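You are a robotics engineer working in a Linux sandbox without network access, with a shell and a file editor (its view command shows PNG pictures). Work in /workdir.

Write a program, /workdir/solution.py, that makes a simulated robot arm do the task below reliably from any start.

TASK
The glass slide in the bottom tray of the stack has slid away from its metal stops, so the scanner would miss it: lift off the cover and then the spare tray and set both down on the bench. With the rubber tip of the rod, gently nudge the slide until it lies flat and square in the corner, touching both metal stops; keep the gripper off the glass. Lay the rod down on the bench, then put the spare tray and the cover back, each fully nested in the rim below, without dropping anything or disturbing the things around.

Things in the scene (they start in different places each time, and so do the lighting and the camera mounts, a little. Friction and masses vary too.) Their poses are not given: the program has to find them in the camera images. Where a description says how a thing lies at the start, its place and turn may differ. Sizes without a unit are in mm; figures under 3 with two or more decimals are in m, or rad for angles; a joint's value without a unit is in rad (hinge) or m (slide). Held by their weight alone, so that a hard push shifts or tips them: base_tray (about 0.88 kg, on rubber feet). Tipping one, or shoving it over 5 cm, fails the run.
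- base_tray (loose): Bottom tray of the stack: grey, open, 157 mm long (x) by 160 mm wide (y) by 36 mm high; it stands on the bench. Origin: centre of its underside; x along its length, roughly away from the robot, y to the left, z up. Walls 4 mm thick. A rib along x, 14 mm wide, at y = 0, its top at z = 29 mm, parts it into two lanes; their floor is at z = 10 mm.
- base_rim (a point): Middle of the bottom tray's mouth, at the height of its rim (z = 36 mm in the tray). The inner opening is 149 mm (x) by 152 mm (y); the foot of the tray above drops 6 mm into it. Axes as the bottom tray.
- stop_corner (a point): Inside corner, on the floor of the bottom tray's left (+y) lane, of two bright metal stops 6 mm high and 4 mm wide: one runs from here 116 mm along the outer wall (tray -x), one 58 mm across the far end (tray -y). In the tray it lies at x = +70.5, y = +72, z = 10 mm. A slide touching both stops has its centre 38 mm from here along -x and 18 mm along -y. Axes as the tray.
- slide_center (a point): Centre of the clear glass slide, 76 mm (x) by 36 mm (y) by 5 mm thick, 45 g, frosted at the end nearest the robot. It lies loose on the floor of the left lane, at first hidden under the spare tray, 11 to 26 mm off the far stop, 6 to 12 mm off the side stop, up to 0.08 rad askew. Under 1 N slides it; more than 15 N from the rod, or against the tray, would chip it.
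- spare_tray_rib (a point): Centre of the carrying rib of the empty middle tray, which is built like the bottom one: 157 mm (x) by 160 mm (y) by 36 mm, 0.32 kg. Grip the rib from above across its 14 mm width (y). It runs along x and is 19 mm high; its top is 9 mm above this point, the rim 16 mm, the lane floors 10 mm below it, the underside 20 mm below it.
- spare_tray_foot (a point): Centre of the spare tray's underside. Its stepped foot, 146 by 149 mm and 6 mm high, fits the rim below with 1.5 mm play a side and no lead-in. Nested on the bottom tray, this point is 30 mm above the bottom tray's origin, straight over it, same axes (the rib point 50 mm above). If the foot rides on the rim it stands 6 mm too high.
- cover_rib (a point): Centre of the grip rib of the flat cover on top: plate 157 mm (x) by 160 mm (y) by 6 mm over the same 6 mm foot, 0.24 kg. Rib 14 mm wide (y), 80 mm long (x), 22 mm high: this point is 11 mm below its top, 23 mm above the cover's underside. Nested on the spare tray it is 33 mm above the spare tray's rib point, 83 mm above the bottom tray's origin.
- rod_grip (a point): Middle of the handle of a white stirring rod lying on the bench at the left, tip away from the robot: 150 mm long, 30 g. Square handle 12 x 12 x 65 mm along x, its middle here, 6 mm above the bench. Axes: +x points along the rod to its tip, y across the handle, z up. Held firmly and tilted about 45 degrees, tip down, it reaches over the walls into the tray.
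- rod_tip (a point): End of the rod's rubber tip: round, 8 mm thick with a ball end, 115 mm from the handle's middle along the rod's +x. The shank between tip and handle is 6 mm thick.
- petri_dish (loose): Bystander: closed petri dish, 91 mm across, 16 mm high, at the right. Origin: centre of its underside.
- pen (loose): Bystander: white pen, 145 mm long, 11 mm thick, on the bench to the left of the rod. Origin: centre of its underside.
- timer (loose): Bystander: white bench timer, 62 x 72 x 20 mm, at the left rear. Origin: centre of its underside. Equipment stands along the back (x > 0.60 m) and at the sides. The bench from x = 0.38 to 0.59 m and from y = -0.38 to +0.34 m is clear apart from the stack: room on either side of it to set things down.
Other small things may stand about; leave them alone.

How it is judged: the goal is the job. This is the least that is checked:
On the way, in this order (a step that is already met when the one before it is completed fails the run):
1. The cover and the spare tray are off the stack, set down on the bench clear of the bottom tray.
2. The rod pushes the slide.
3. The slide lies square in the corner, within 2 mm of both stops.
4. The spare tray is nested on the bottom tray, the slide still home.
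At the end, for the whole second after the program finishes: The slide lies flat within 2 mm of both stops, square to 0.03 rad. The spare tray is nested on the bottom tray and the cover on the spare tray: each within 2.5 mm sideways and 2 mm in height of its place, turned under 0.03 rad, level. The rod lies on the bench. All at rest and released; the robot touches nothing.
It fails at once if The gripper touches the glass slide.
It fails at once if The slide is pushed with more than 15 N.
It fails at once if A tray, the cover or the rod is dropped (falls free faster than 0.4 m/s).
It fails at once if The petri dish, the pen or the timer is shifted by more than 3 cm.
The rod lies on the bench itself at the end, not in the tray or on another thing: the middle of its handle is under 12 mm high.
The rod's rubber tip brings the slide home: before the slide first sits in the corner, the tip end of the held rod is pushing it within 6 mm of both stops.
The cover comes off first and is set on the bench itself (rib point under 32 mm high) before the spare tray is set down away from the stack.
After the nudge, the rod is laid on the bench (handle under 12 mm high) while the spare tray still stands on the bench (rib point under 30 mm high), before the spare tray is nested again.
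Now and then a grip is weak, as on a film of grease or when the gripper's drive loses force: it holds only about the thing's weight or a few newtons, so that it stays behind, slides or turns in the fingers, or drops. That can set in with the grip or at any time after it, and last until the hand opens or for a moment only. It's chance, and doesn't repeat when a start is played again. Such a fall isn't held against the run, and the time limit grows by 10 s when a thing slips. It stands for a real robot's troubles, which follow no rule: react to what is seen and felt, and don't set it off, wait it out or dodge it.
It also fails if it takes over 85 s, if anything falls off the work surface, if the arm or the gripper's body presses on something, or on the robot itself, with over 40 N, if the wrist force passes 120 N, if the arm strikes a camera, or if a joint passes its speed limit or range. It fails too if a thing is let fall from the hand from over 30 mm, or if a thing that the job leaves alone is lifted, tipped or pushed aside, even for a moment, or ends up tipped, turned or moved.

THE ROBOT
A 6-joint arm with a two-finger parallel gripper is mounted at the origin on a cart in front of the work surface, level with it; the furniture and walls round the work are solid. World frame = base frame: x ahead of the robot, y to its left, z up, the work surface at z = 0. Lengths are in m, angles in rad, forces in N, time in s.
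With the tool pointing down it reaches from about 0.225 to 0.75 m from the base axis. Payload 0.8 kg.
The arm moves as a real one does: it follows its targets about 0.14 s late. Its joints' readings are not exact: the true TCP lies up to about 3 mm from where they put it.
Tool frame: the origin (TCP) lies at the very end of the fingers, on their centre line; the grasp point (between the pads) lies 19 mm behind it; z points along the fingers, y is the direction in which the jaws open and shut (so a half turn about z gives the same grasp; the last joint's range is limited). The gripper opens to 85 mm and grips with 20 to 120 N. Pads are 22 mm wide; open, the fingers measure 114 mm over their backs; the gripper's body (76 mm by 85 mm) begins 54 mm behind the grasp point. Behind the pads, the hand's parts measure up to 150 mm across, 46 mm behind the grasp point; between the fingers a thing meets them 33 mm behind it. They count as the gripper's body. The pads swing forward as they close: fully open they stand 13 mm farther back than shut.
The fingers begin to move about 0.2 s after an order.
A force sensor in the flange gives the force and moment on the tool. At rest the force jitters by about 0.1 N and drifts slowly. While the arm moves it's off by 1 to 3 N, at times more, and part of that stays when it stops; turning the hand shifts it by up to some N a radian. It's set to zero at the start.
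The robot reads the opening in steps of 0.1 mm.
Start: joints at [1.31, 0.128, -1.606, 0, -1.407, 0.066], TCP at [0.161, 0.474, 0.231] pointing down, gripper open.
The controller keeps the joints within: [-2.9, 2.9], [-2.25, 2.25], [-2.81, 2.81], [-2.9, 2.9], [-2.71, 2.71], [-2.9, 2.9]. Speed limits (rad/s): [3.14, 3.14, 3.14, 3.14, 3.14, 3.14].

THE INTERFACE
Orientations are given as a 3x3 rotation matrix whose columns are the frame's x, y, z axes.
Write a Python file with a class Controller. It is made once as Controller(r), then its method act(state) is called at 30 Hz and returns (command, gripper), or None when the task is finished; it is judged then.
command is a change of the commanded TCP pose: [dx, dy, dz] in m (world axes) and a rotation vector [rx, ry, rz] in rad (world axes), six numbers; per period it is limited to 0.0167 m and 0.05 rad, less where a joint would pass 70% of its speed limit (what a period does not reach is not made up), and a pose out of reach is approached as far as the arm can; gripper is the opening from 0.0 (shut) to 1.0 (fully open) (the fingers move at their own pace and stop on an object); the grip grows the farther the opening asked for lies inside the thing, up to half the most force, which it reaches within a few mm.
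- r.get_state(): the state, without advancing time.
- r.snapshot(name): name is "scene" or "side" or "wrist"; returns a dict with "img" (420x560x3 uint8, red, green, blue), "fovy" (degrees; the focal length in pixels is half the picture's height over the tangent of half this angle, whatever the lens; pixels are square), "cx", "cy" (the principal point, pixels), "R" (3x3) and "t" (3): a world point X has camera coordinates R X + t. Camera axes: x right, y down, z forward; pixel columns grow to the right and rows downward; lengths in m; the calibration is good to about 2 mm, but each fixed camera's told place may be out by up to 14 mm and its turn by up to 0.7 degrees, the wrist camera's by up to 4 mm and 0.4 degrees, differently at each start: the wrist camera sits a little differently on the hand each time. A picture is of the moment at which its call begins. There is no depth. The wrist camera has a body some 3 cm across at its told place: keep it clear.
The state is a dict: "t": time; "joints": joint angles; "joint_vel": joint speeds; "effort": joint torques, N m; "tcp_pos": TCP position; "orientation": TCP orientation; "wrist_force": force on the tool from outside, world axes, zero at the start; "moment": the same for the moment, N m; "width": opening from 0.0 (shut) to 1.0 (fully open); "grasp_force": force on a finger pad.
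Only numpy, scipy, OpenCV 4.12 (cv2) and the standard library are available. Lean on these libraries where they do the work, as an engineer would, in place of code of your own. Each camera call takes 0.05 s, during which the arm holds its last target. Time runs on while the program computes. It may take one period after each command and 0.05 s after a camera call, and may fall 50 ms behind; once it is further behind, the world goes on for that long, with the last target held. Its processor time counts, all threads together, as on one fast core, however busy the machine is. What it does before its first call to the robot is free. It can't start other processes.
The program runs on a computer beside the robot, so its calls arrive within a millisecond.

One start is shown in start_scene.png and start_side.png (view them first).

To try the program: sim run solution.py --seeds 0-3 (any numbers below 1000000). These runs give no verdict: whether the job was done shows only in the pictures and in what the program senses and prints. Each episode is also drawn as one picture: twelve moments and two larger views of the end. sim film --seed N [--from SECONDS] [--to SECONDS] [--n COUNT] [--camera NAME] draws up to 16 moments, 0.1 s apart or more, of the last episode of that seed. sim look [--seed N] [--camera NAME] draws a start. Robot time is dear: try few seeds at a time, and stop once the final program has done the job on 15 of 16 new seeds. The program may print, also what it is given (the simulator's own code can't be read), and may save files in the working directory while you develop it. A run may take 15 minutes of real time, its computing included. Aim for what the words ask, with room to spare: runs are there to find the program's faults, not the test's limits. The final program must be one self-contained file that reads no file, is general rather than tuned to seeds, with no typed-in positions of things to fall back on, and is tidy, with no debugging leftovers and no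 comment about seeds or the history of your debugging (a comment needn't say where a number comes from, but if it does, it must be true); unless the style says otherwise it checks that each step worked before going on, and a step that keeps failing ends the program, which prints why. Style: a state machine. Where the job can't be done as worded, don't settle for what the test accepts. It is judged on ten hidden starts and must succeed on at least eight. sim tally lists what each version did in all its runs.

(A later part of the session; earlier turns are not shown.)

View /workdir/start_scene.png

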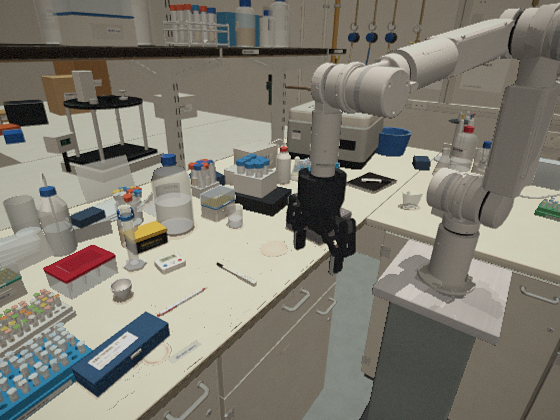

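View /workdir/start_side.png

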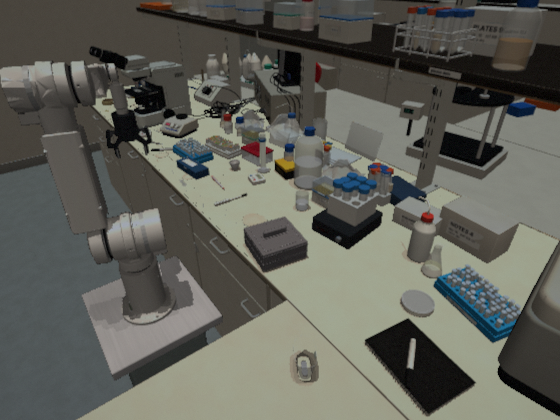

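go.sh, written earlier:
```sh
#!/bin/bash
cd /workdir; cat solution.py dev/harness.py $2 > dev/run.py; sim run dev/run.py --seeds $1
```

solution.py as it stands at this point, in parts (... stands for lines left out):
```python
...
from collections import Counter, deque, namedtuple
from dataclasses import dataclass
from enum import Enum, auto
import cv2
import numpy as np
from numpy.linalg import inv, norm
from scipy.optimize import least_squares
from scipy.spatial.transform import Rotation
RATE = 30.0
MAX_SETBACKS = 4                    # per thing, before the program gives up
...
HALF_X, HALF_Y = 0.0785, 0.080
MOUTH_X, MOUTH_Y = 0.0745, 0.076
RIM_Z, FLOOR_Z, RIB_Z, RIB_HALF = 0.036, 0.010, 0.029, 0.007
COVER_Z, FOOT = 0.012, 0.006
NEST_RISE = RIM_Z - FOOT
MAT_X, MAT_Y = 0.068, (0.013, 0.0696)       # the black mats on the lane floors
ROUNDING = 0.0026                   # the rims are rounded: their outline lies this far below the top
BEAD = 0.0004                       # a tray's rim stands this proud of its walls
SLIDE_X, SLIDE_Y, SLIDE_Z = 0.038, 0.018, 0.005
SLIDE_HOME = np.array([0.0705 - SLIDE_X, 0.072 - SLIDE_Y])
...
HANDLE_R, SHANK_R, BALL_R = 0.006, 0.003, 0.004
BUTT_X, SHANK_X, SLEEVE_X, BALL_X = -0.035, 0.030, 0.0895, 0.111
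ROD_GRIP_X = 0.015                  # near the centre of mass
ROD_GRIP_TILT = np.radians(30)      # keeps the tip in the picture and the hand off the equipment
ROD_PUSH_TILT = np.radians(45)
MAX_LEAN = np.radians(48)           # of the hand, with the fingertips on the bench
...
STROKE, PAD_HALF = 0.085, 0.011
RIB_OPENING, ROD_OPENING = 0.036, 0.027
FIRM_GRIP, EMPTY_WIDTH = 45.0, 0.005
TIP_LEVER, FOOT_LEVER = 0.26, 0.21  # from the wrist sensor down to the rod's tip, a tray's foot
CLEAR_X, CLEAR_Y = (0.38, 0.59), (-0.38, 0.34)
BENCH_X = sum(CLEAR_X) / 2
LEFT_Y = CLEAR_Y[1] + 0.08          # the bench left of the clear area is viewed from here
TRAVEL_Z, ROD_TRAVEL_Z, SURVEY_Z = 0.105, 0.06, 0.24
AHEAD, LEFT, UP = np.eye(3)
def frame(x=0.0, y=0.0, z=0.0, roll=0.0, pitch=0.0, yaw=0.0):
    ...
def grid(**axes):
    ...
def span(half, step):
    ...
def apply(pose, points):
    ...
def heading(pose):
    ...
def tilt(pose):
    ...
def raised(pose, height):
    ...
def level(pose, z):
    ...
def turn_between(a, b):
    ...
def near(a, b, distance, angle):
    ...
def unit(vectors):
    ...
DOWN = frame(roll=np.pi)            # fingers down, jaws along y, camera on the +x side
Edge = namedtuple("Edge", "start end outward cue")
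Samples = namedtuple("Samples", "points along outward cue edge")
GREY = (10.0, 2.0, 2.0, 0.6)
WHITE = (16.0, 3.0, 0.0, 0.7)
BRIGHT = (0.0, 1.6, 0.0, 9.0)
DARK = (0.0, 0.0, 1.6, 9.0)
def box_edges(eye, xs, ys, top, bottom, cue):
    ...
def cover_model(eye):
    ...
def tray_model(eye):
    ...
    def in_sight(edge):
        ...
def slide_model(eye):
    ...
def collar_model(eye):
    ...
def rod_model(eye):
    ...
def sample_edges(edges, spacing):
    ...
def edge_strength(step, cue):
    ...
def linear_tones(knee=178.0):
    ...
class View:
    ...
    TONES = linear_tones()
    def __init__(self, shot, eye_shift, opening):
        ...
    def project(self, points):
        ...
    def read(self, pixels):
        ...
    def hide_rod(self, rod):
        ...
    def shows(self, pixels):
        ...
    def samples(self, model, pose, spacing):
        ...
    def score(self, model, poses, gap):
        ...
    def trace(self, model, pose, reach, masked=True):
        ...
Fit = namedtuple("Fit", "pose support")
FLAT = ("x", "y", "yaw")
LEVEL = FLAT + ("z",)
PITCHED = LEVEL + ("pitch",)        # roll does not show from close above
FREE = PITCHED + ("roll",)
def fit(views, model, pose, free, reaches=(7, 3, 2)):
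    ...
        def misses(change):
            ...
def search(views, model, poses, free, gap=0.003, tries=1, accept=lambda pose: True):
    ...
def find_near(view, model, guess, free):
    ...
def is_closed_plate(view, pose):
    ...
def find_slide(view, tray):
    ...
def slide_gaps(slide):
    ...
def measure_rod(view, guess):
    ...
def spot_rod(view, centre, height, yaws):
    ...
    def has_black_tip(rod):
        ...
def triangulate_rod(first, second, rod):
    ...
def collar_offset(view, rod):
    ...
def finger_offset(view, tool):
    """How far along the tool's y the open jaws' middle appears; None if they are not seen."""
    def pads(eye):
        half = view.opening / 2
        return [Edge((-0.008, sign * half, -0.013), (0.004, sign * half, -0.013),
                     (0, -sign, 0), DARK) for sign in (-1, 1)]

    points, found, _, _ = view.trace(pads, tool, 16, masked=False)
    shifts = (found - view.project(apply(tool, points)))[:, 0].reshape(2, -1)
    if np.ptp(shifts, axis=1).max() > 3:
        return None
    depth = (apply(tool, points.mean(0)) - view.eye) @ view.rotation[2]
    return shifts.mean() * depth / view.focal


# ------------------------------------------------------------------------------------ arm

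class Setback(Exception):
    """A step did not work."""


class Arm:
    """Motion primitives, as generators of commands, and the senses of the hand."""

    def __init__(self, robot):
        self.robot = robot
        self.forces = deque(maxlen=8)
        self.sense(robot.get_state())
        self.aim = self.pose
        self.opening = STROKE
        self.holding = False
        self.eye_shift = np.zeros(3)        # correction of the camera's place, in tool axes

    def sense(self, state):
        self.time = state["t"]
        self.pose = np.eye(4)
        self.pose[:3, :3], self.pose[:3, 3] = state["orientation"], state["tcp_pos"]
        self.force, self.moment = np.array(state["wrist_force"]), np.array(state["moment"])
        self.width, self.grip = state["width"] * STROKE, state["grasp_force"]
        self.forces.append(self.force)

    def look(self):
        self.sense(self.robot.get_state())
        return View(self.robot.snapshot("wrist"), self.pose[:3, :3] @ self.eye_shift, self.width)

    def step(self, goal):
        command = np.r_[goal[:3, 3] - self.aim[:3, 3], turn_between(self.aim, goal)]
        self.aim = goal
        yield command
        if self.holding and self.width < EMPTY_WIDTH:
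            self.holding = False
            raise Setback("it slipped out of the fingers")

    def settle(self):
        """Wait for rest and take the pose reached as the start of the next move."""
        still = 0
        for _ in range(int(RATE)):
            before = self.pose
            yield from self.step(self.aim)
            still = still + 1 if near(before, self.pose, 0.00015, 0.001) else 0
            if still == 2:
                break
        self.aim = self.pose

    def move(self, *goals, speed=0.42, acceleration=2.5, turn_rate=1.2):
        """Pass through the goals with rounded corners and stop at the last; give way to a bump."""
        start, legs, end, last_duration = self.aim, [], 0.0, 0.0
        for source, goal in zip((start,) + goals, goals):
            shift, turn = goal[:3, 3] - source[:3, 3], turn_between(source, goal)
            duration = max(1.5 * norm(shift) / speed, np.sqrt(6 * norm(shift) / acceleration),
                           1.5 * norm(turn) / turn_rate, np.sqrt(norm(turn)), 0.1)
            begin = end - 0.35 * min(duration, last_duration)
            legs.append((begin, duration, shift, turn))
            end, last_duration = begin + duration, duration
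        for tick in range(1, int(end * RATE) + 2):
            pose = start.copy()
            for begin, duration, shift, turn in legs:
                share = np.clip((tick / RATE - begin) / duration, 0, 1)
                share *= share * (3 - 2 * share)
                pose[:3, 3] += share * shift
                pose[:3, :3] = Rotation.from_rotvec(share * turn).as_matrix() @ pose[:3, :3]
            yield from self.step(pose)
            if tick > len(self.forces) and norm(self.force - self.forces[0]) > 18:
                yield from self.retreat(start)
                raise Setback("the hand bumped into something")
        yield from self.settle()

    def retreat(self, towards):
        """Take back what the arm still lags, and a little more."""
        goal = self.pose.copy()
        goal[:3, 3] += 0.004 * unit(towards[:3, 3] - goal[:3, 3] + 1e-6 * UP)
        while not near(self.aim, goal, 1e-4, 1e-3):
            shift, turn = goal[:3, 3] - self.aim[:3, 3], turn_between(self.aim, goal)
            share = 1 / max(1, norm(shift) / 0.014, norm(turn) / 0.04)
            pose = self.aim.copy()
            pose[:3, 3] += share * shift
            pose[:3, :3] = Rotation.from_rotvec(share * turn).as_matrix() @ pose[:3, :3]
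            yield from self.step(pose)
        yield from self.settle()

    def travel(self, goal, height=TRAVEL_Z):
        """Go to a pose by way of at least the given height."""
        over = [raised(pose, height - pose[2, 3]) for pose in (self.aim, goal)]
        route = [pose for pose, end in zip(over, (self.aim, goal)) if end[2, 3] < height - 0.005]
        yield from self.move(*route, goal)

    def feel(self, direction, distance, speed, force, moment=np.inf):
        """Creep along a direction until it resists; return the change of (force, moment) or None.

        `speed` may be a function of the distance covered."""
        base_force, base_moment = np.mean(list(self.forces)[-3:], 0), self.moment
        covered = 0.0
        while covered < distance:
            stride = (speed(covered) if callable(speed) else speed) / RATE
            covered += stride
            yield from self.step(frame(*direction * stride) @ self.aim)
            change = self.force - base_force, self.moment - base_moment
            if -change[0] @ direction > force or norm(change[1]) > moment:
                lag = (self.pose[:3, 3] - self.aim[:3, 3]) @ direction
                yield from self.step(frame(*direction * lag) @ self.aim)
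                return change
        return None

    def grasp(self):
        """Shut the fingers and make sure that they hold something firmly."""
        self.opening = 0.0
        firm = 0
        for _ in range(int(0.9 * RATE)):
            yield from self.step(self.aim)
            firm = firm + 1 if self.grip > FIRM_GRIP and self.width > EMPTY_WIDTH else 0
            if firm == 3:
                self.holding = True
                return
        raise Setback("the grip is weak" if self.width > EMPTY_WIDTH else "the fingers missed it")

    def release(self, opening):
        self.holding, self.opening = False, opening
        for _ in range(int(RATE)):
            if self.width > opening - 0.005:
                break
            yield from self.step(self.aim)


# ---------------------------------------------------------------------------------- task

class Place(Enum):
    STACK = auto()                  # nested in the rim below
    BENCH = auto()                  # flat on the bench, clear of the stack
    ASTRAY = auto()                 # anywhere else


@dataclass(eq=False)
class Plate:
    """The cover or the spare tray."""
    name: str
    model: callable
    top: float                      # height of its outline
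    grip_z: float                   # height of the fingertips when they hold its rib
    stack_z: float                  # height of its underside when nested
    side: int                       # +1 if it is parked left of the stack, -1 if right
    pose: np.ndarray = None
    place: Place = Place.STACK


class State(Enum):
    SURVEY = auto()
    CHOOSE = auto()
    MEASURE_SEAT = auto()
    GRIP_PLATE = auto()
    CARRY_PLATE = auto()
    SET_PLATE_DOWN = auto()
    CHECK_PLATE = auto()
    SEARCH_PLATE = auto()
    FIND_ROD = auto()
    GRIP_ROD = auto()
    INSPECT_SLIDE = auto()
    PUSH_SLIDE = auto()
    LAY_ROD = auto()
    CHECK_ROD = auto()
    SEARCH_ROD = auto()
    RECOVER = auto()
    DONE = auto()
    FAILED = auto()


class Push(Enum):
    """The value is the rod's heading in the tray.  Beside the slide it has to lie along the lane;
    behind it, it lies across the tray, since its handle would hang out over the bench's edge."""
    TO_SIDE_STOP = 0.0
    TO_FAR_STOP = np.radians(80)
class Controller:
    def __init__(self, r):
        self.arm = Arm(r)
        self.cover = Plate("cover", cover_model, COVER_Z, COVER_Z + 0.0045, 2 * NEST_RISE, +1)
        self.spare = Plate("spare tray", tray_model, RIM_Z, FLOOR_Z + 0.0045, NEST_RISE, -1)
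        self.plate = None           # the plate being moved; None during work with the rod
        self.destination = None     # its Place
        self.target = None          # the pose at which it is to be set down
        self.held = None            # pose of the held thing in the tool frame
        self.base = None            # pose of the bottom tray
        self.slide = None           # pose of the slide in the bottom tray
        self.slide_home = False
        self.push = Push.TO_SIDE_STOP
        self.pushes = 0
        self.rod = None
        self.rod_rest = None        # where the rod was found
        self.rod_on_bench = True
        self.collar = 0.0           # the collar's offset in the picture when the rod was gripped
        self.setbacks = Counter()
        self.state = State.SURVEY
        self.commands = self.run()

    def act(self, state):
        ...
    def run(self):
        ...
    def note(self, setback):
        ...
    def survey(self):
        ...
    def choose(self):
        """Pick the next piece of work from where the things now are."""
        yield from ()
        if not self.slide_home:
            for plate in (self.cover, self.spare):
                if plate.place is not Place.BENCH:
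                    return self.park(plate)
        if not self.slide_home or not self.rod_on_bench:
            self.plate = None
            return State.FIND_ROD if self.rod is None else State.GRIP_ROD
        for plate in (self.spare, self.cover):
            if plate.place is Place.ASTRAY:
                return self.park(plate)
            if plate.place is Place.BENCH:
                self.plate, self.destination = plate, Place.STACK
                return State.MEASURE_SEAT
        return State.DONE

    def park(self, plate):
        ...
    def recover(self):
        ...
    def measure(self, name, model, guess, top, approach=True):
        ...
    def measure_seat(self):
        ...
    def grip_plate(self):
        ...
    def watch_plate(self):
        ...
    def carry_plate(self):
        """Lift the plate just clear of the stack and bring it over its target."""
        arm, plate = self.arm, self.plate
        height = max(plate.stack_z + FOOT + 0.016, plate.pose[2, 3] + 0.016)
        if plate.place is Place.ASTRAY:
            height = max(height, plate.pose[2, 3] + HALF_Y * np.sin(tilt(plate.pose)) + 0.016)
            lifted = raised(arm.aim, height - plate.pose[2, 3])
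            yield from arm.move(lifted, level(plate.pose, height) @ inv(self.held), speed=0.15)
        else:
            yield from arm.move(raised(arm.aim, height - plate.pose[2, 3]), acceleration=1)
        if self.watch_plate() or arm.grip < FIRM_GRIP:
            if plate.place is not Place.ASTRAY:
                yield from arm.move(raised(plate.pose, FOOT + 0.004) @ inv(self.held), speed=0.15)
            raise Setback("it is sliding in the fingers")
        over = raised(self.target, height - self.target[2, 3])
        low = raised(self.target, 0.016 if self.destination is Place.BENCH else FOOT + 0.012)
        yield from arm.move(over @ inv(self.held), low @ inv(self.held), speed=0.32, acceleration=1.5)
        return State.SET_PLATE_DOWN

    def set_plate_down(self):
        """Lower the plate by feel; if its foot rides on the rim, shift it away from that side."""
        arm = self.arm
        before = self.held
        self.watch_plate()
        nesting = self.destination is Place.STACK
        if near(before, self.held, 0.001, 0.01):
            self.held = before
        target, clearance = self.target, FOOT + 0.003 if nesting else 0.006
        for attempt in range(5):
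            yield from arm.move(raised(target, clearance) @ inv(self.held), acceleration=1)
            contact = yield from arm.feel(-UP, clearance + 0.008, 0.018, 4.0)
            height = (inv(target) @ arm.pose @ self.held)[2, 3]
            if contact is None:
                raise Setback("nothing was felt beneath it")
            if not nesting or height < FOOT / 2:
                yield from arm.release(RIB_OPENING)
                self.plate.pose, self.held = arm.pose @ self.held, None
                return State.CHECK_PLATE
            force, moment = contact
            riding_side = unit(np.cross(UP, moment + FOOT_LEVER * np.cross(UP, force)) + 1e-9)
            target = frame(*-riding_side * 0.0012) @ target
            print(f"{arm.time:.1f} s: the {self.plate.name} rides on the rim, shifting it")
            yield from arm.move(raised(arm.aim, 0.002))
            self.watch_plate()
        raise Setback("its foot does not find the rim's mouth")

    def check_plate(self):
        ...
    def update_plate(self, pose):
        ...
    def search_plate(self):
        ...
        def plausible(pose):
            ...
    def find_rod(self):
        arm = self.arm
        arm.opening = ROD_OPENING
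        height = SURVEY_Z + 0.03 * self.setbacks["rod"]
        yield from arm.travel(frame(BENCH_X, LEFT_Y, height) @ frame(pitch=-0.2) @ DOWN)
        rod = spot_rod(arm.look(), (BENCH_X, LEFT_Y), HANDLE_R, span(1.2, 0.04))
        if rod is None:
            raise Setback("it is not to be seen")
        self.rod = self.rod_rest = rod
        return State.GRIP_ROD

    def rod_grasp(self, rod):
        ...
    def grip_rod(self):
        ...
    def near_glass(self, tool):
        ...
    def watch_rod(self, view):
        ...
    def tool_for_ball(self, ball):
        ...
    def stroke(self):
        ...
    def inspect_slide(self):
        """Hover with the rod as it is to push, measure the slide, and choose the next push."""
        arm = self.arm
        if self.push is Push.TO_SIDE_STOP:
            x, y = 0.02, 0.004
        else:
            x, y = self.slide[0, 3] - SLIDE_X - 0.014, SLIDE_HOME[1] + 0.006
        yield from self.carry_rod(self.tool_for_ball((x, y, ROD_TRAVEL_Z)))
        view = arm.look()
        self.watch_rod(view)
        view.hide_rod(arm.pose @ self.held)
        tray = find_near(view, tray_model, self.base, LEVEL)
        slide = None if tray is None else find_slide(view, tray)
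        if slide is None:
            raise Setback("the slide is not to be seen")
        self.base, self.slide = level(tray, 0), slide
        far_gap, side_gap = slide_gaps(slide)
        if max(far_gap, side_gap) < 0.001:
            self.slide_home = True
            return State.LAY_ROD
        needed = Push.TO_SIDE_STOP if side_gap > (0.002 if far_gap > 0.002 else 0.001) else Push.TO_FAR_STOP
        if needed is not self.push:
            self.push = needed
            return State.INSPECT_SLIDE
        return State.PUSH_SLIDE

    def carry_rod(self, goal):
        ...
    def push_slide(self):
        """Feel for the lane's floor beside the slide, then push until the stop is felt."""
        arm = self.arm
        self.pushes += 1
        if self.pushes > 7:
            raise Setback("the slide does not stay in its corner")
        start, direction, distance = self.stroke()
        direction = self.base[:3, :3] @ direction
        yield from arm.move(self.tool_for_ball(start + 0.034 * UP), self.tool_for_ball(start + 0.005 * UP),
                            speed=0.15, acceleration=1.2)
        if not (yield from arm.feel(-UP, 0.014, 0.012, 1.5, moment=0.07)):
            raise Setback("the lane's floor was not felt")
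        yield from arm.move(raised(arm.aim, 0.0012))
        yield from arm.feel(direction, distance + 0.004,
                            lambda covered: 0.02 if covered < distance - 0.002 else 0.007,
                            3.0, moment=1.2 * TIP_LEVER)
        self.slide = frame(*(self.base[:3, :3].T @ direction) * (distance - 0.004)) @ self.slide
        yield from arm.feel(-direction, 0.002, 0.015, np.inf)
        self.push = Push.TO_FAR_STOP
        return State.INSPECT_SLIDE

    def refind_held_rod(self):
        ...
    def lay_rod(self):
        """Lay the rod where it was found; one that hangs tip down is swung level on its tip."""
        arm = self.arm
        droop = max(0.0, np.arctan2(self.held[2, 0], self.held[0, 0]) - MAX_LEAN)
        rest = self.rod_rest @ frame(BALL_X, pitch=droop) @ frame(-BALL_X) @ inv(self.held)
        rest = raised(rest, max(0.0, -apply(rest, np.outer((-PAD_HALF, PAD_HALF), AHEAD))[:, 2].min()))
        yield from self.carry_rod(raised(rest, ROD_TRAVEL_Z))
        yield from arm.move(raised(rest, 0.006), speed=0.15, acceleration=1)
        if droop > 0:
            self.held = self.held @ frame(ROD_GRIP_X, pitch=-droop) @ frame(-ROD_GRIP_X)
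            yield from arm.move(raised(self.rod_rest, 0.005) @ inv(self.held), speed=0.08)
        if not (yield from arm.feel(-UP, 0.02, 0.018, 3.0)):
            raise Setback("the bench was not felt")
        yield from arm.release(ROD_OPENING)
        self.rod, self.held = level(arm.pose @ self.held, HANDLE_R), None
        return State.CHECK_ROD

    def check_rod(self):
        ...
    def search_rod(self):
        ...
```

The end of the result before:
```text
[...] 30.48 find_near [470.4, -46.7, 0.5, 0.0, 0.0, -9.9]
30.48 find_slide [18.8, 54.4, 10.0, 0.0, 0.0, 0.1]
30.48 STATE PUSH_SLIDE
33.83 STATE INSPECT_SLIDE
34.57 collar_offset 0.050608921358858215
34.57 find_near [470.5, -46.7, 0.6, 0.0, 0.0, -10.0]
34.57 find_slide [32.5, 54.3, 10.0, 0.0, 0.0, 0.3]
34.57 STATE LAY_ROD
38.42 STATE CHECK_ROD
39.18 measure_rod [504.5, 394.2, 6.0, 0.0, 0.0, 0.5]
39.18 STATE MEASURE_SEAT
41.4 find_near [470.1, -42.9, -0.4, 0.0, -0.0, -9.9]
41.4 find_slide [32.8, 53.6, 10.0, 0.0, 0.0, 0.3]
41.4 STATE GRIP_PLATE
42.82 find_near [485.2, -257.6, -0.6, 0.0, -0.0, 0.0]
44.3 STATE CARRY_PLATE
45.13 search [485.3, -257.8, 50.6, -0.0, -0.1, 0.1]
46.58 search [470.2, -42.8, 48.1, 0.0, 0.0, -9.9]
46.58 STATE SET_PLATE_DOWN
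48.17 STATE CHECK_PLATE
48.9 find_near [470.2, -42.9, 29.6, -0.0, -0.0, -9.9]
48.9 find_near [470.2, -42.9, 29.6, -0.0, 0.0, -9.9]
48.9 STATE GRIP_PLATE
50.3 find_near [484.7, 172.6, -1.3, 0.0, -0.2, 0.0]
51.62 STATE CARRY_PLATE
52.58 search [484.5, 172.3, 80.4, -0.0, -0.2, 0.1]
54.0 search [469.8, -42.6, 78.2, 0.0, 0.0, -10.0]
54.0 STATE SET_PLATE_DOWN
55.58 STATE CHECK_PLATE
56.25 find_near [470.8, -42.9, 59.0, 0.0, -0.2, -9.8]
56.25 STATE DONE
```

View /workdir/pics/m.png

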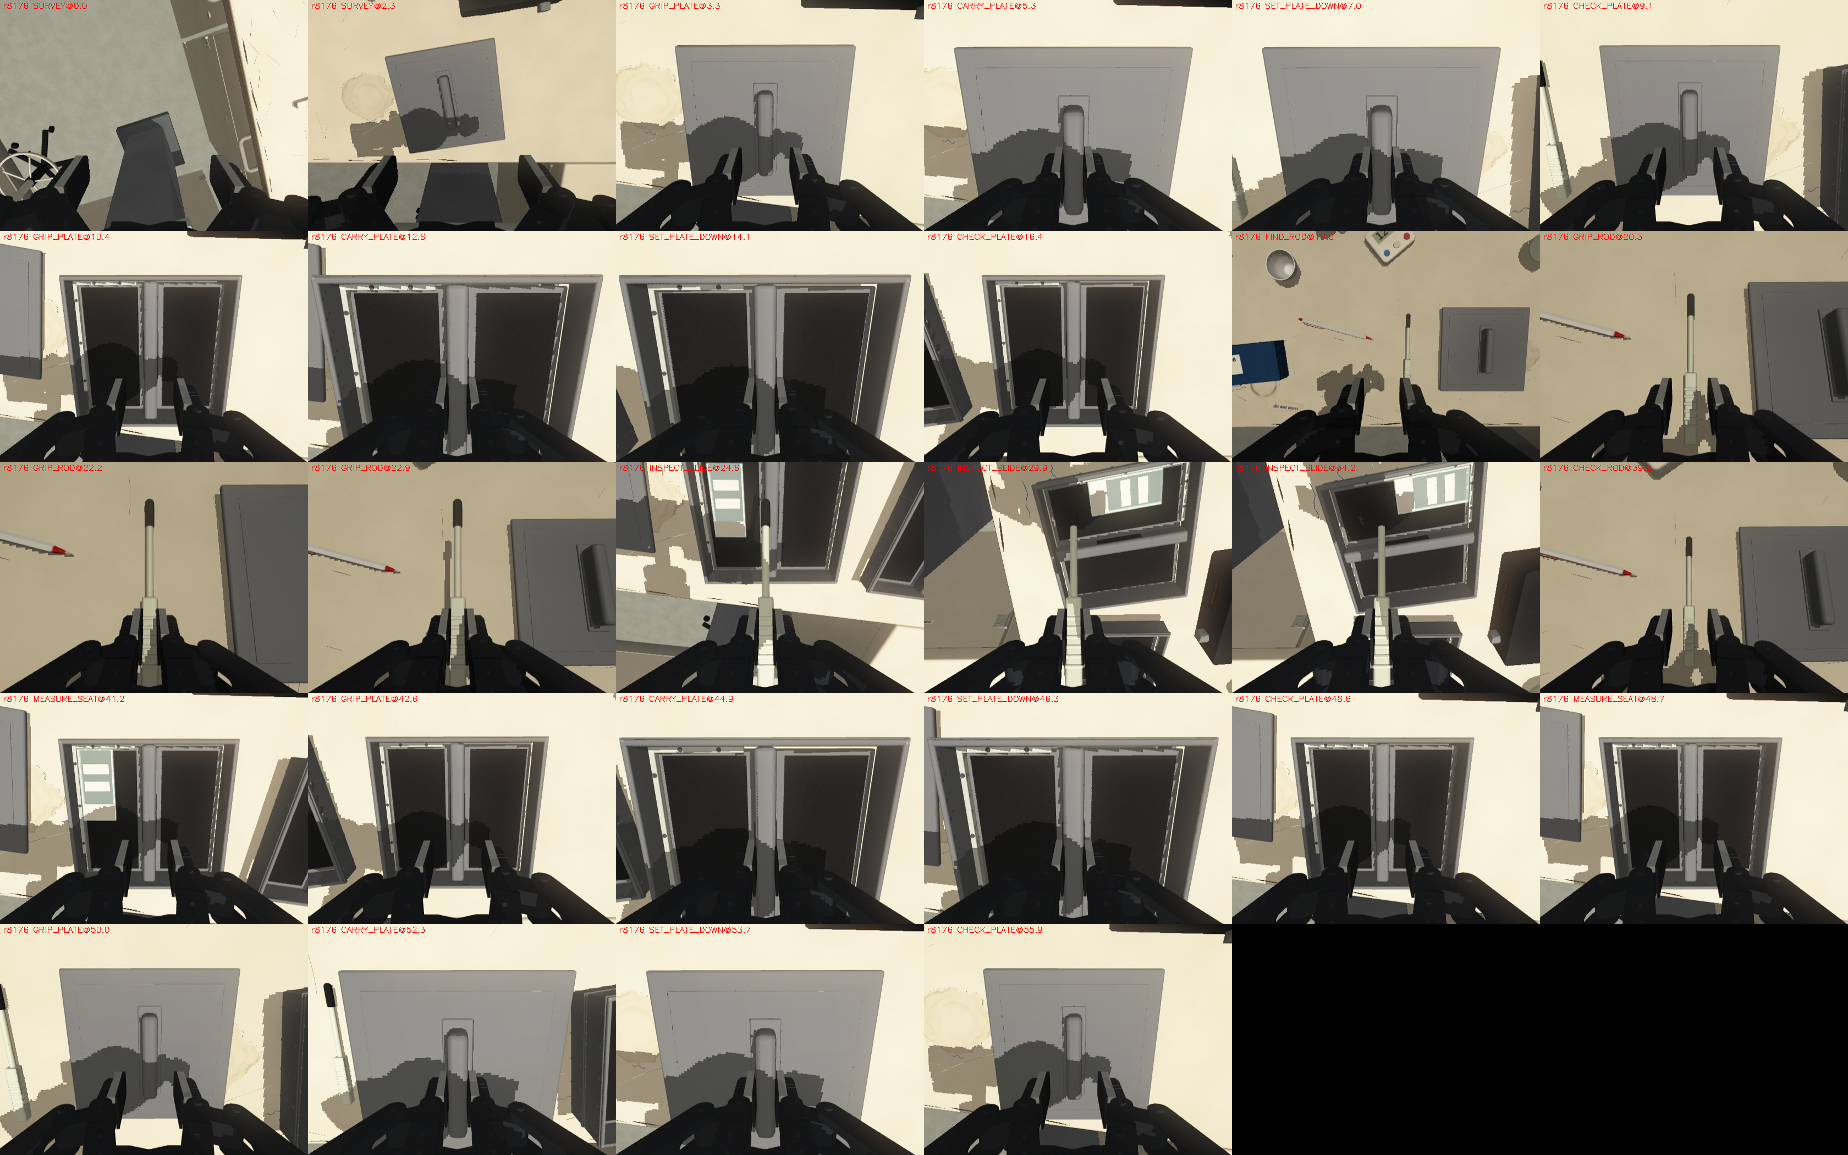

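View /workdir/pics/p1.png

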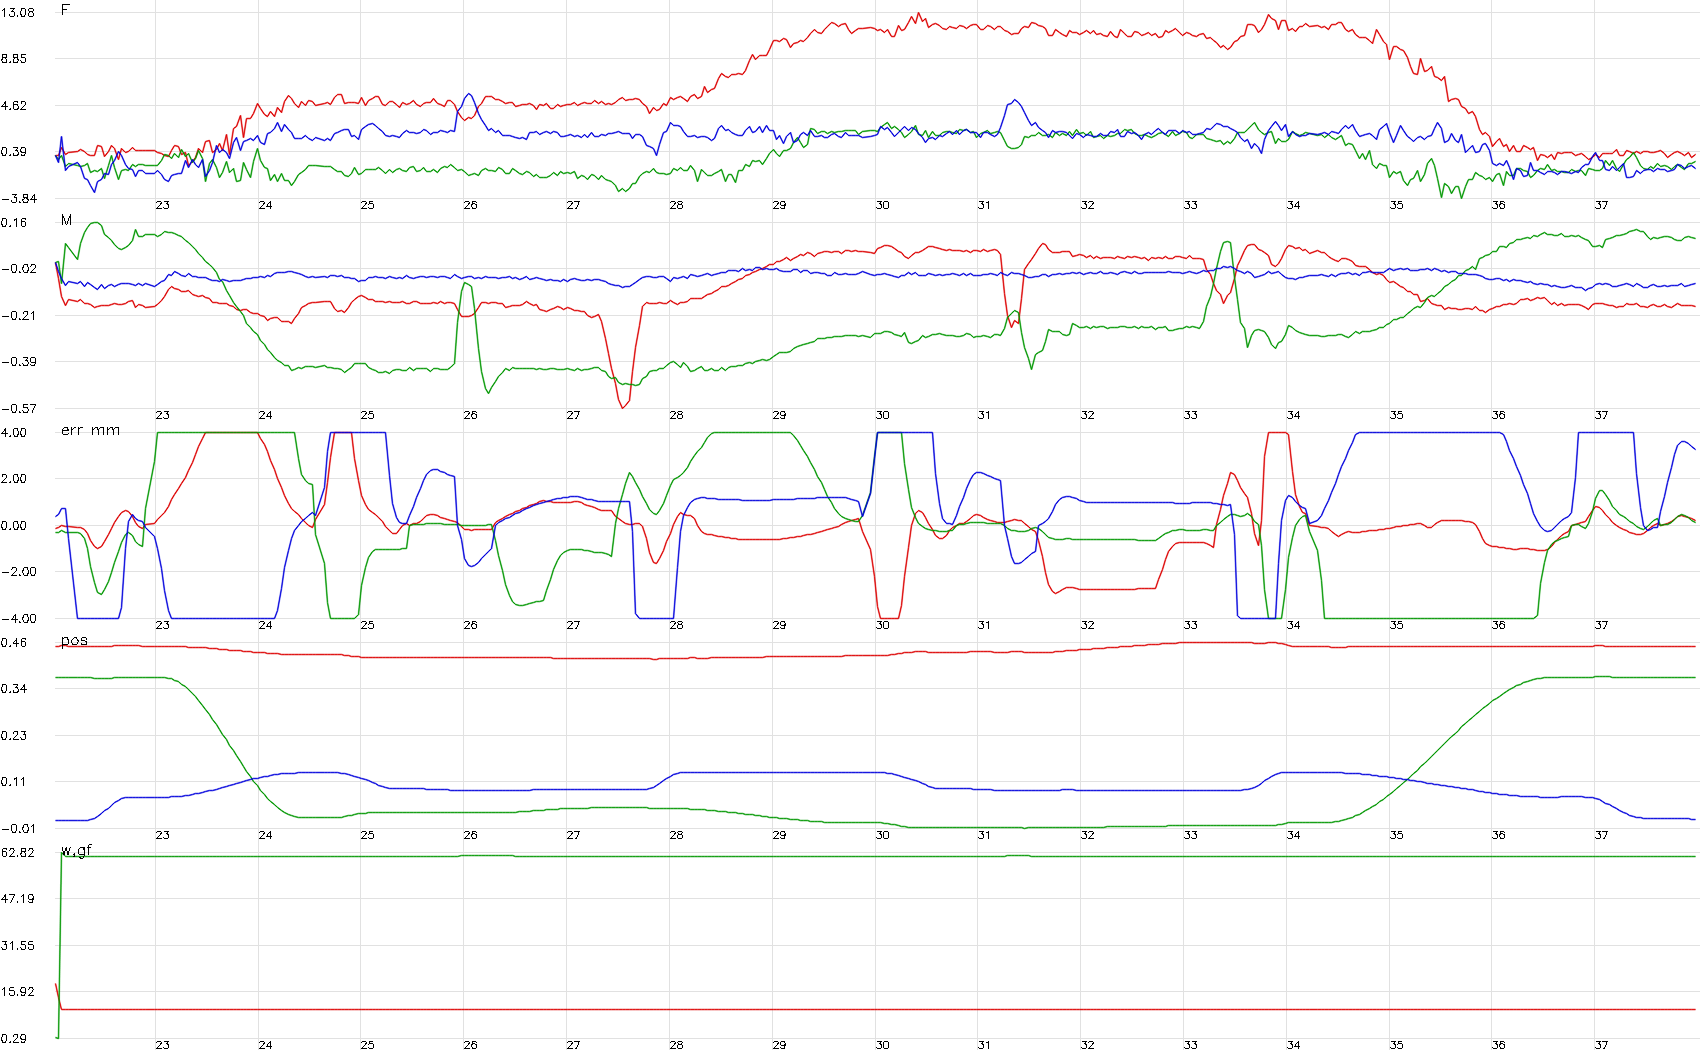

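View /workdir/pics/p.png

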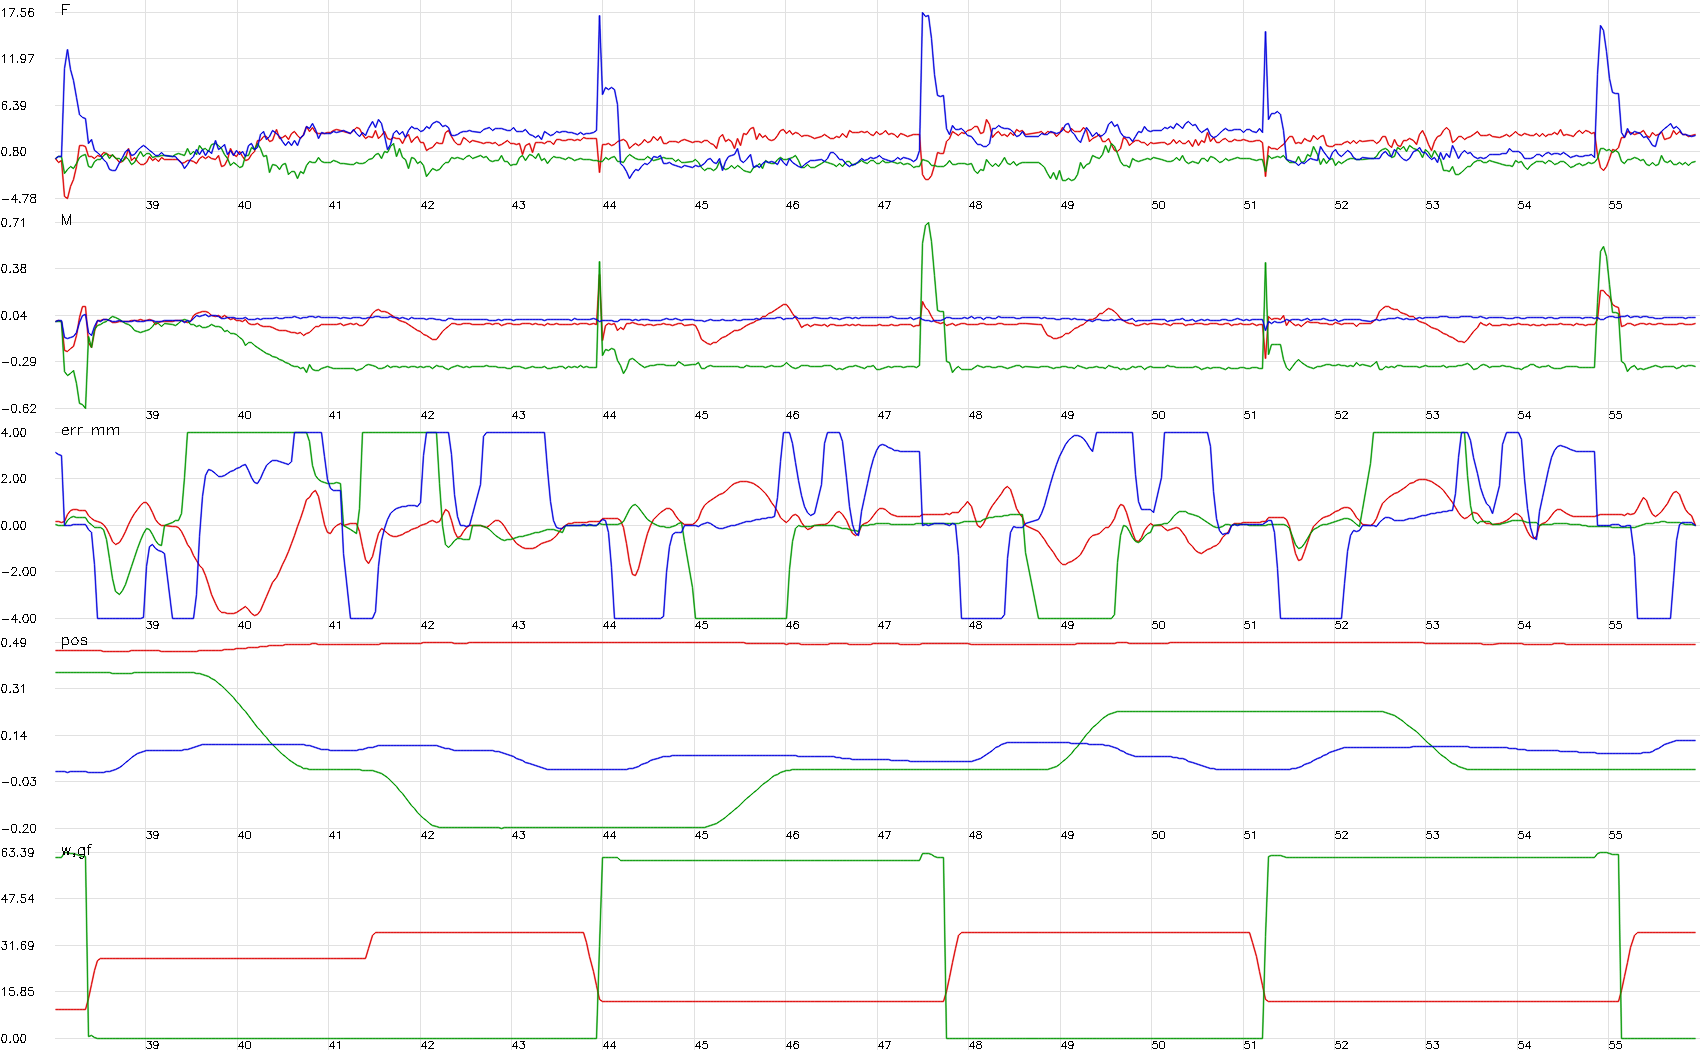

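```bash
cd /workdir; cat > dev/patch2.py <<'E'
s=open('/workdir/solution.py').read()
def R(a,b):
    global s
    assert s.count(a)==1,(s.count(a),a)
    s=s.replace(a,b)
R("yield from arm.travel(frame(BENCH_X, LEFT_Y, height) @ frame(pitch=-0.2) @ DOWN)","yield from arm.travel(frame(BENCH_X - 0.045, LEFT_Y, height, pitch=-0.2) @ DOWN)")
R("yield from arm.move(raised(arm.aim, 0.0012))","yield from arm.move(raised(arm.aim, 0.0009))")
R("contact = yield from arm.feel(-UP, clearance + 0.008, 0.018, 4.0)","contact = yield from arm.feel(-UP, clearance + 0.008, 0.014, 3.0)")
R("yield from arm.feel(-UP, 0.02, 0.018, 3.0)","yield from arm.feel(-UP, 0.02, 0.014, 3.0)")
R("""            if plate.place is Place.ASTRAY:
                return self.park(plate)
            if plate.place is Place.BENCH:
                self.plate, self.destination = plate, Place.STACK
                return State.MEASURE_SEAT
""","""            if plate.place is Place.ASTRAY:
                return self.park(plate)
            if plate.place is Place.BENCH:
                self.plate, self.destination = plate, Place.STACK
                return State.MEASURE_SEAT
""")
open('/workdir/solution.py','w').write(s)
E
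python3 dev/patch2.py
cat > dev/stage.py <<'E'
import json as _js
_Ctl2=Controller
class Controller(_Ctl2):
    def __init__(s,r):
        super().__init__(r); sc=_js.load(open('/workdir/dev/scen.json')); s.sc=[]; s.until=-1; s.t0=0; s.prev=None
        for i,x in enumerate(sc):
            try: _os.close(_os.open(f'/workdir/dev/scen.{i}.lock',_os.O_CREAT|_os.O_EXCL)); s.sc=x; break
            except FileExistsError: pass
        print('SCENARIO',s.sc)
    def measure_seat(s):
        n=yield from super().measure_seat()
        for c in list(s.sc):
            if c[0]=='offset' and c[1]==s.plate.name: s.target=frame(c[2]*1e-3,c[3]*1e-3)@s.target; s.sc.remove(c)
        return n
    def act(s,st):
        out=super().act(st); t=st['t']
        if s.state is not s.prev: s.prev=s.state; s.t0=t
        if t>s.saved+8 : s.saved=t; s.save() if t>75 else None
        if out is None: return None
        for c in list(s.sc):
            if not s.arm.holding: break
            hit=False
            if c[0]=='plate' and s.plate and s.plate.name==c[1] and s.destination.name==c[2] and s.state is State.CARRY_PLATE:
                d=abs(s.arm.aim[1,3]-s.base[1,3])*1e3; hit=d>c[3] if c[2]=='BENCH' else d<c[3]
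            if c[0]=='state' and s.state.name==c[1] and t-s.t0>c[3]:
                hit=(s.plate.name+' '+s.destination.name if s.plate else s.push.name)==c[2]
            if hit: s.sc.remove(c); s.until=t+0.35; print('  [dev] staged drop',c,round(t,2))
        return (out[0],max(out[1],0.2)) if t<s.until else out
E
cat > dev/scen.json <<'E'
[[["plate","cover","BENCH",45],["state","PUSH_SLIDE","TO_FAR_STOP",2.0]],
 [["plate","spare tray","BENCH",50],["state","PUSH_SLIDE","TO_SIDE_STOP",1.8]],
 [["plate","spare tray","STACK",190],["offset","cover",2.8,0]]]
E
rm -f dev/*.lock; dev/go.sh 2-4 dev/stage.py
```

```text
seed 2: stopped at 85.00 s: out of time (85.0 s, 1.68 s of it while the program computed)
  peaks (forces smoothed over 0.04 s; joint_speed as a share of its limit): {'wrist_N': 15.85, 'joint_speed': 0.67}
  printed:
    LOG r63571
    SCENARIO [['plate', 'cover', 'BENCH', 45], ['state', 'PUSH_SLIDE', 'TO_FAR_STOP', 2.0]]
      [dev] staged drop ['plate', 'cover', 'BENCH', 45] 5.57
      [dev] grip 0 t 5.8 CARRY_PLATE
    6.2 s: CARRY_PLATE, cover: it slipped out of the fingers
      [dev] grip 0 t 6.23 RECOVER
    19.5 s: CARRY_PLATE, spare tray: it is sliding in the fingers
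    26.1 s: CARRY_PLATE, spare tray: it is sliding in the fingers
      [dev] staged drop ['state', 'PUSH_SLIDE', 'TO_FAR_STOP', 2.0] 51.96
      [dev] grip 0 t 52.19 PUSH_SLIDE
    52.6 s: PUSH_SLIDE, rod: it slipped out of the fingers
      [dev] grip 0 t 52.62 RECOVER
    56.9 s: SEARCH_ROD, rod: its height is not to be made out
    58.5 s: SEARCH_ROD, rod: it is not to be found
    65.3 s: GRIP_ROD, rod: it is not to be seen in the hand
seed 3: ran (43.36 s, 1.88 s of it while the program computed)
  peaks (forces smoothed over 0.04 s; joint_speed as a share of its limit): {'wrist_N': 13.21, 'joint_speed': 0.44}
  printed:
    LOG r26361
    SCENARIO [['plate', 'spare tray', 'BENCH', 50], ['state', 'PUSH_SLIDE', 'TO_SIDE_STOP', 1.8]]
      [dev] staged drop ['plate', 'spare tray', 'BENCH', 50] 13.08
      [dev] grip 0 t 13.32 CARRY_PLATE
    13.8 s: CARRY_PLATE, spare tray: it slipped out of the fingers
      [dev] grip 0 t 13.75 RECOVER
      [dev] staged drop ['state', 'PUSH_SLIDE', 'TO_SIDE_STOP', 1.8] 33.7
      [dev] grip 0 t 33.93 PUSH_SLIDE
    34.4 s: PUSH_SLIDE, rod: it slipped out of the fingers
      [dev] grip 0 t 34.37 RECOVER
    36.5 s: SEARCH_ROD, rod: it is not to be found
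    38.2 s: SEARCH_ROD, rod: it is not to be found
    39.9 s: SEARCH_ROD, rod: it is not to be found
    41.6 s: SEARCH_ROD, rod: it is not to be found
    giving up: the work on the rod keeps failing
      [dev] slide gaps [20.59 11.41] pushes 1
seed 4: ran (40.86 s, 0.99 s of it while the program computed)
  peaks (forces smoothed over 0.04 s; joint_speed as a share of its limit): {'wrist_N': 18.2, 'joint_speed': 0.33}
  printed:
    LOG r37149
    SCENARIO [['plate', 'spare tray', 'STACK', 190], ['offset', 'cover', 2.8, 0]]
    13.4 s: CARRY_PLATE, spare tray: it is sliding in the fingers
    19.9 s: CARRY_PLATE, spare tray: it is sliding in the fingers
    26.0 s: CARRY_PLATE, spare tray: it is sliding in the fingers
    33.2 s: CARRY_PLATE, spare tray: it is sliding in the fingers
    39.5 s: CARRY_PLATE, spare tray: it is sliding in the fingers
    giving up: the work on the spare tray keeps failing
      [dev] slide gaps None pushes 0
seed 2 drawn, picture: /workdir/pics/film_11_2.png
seed 3 drawn, picture: /workdir/pics/film_11_3.png
seed 4 drawn, picture: /workdir/pics/film_11_4.png
3 run
```

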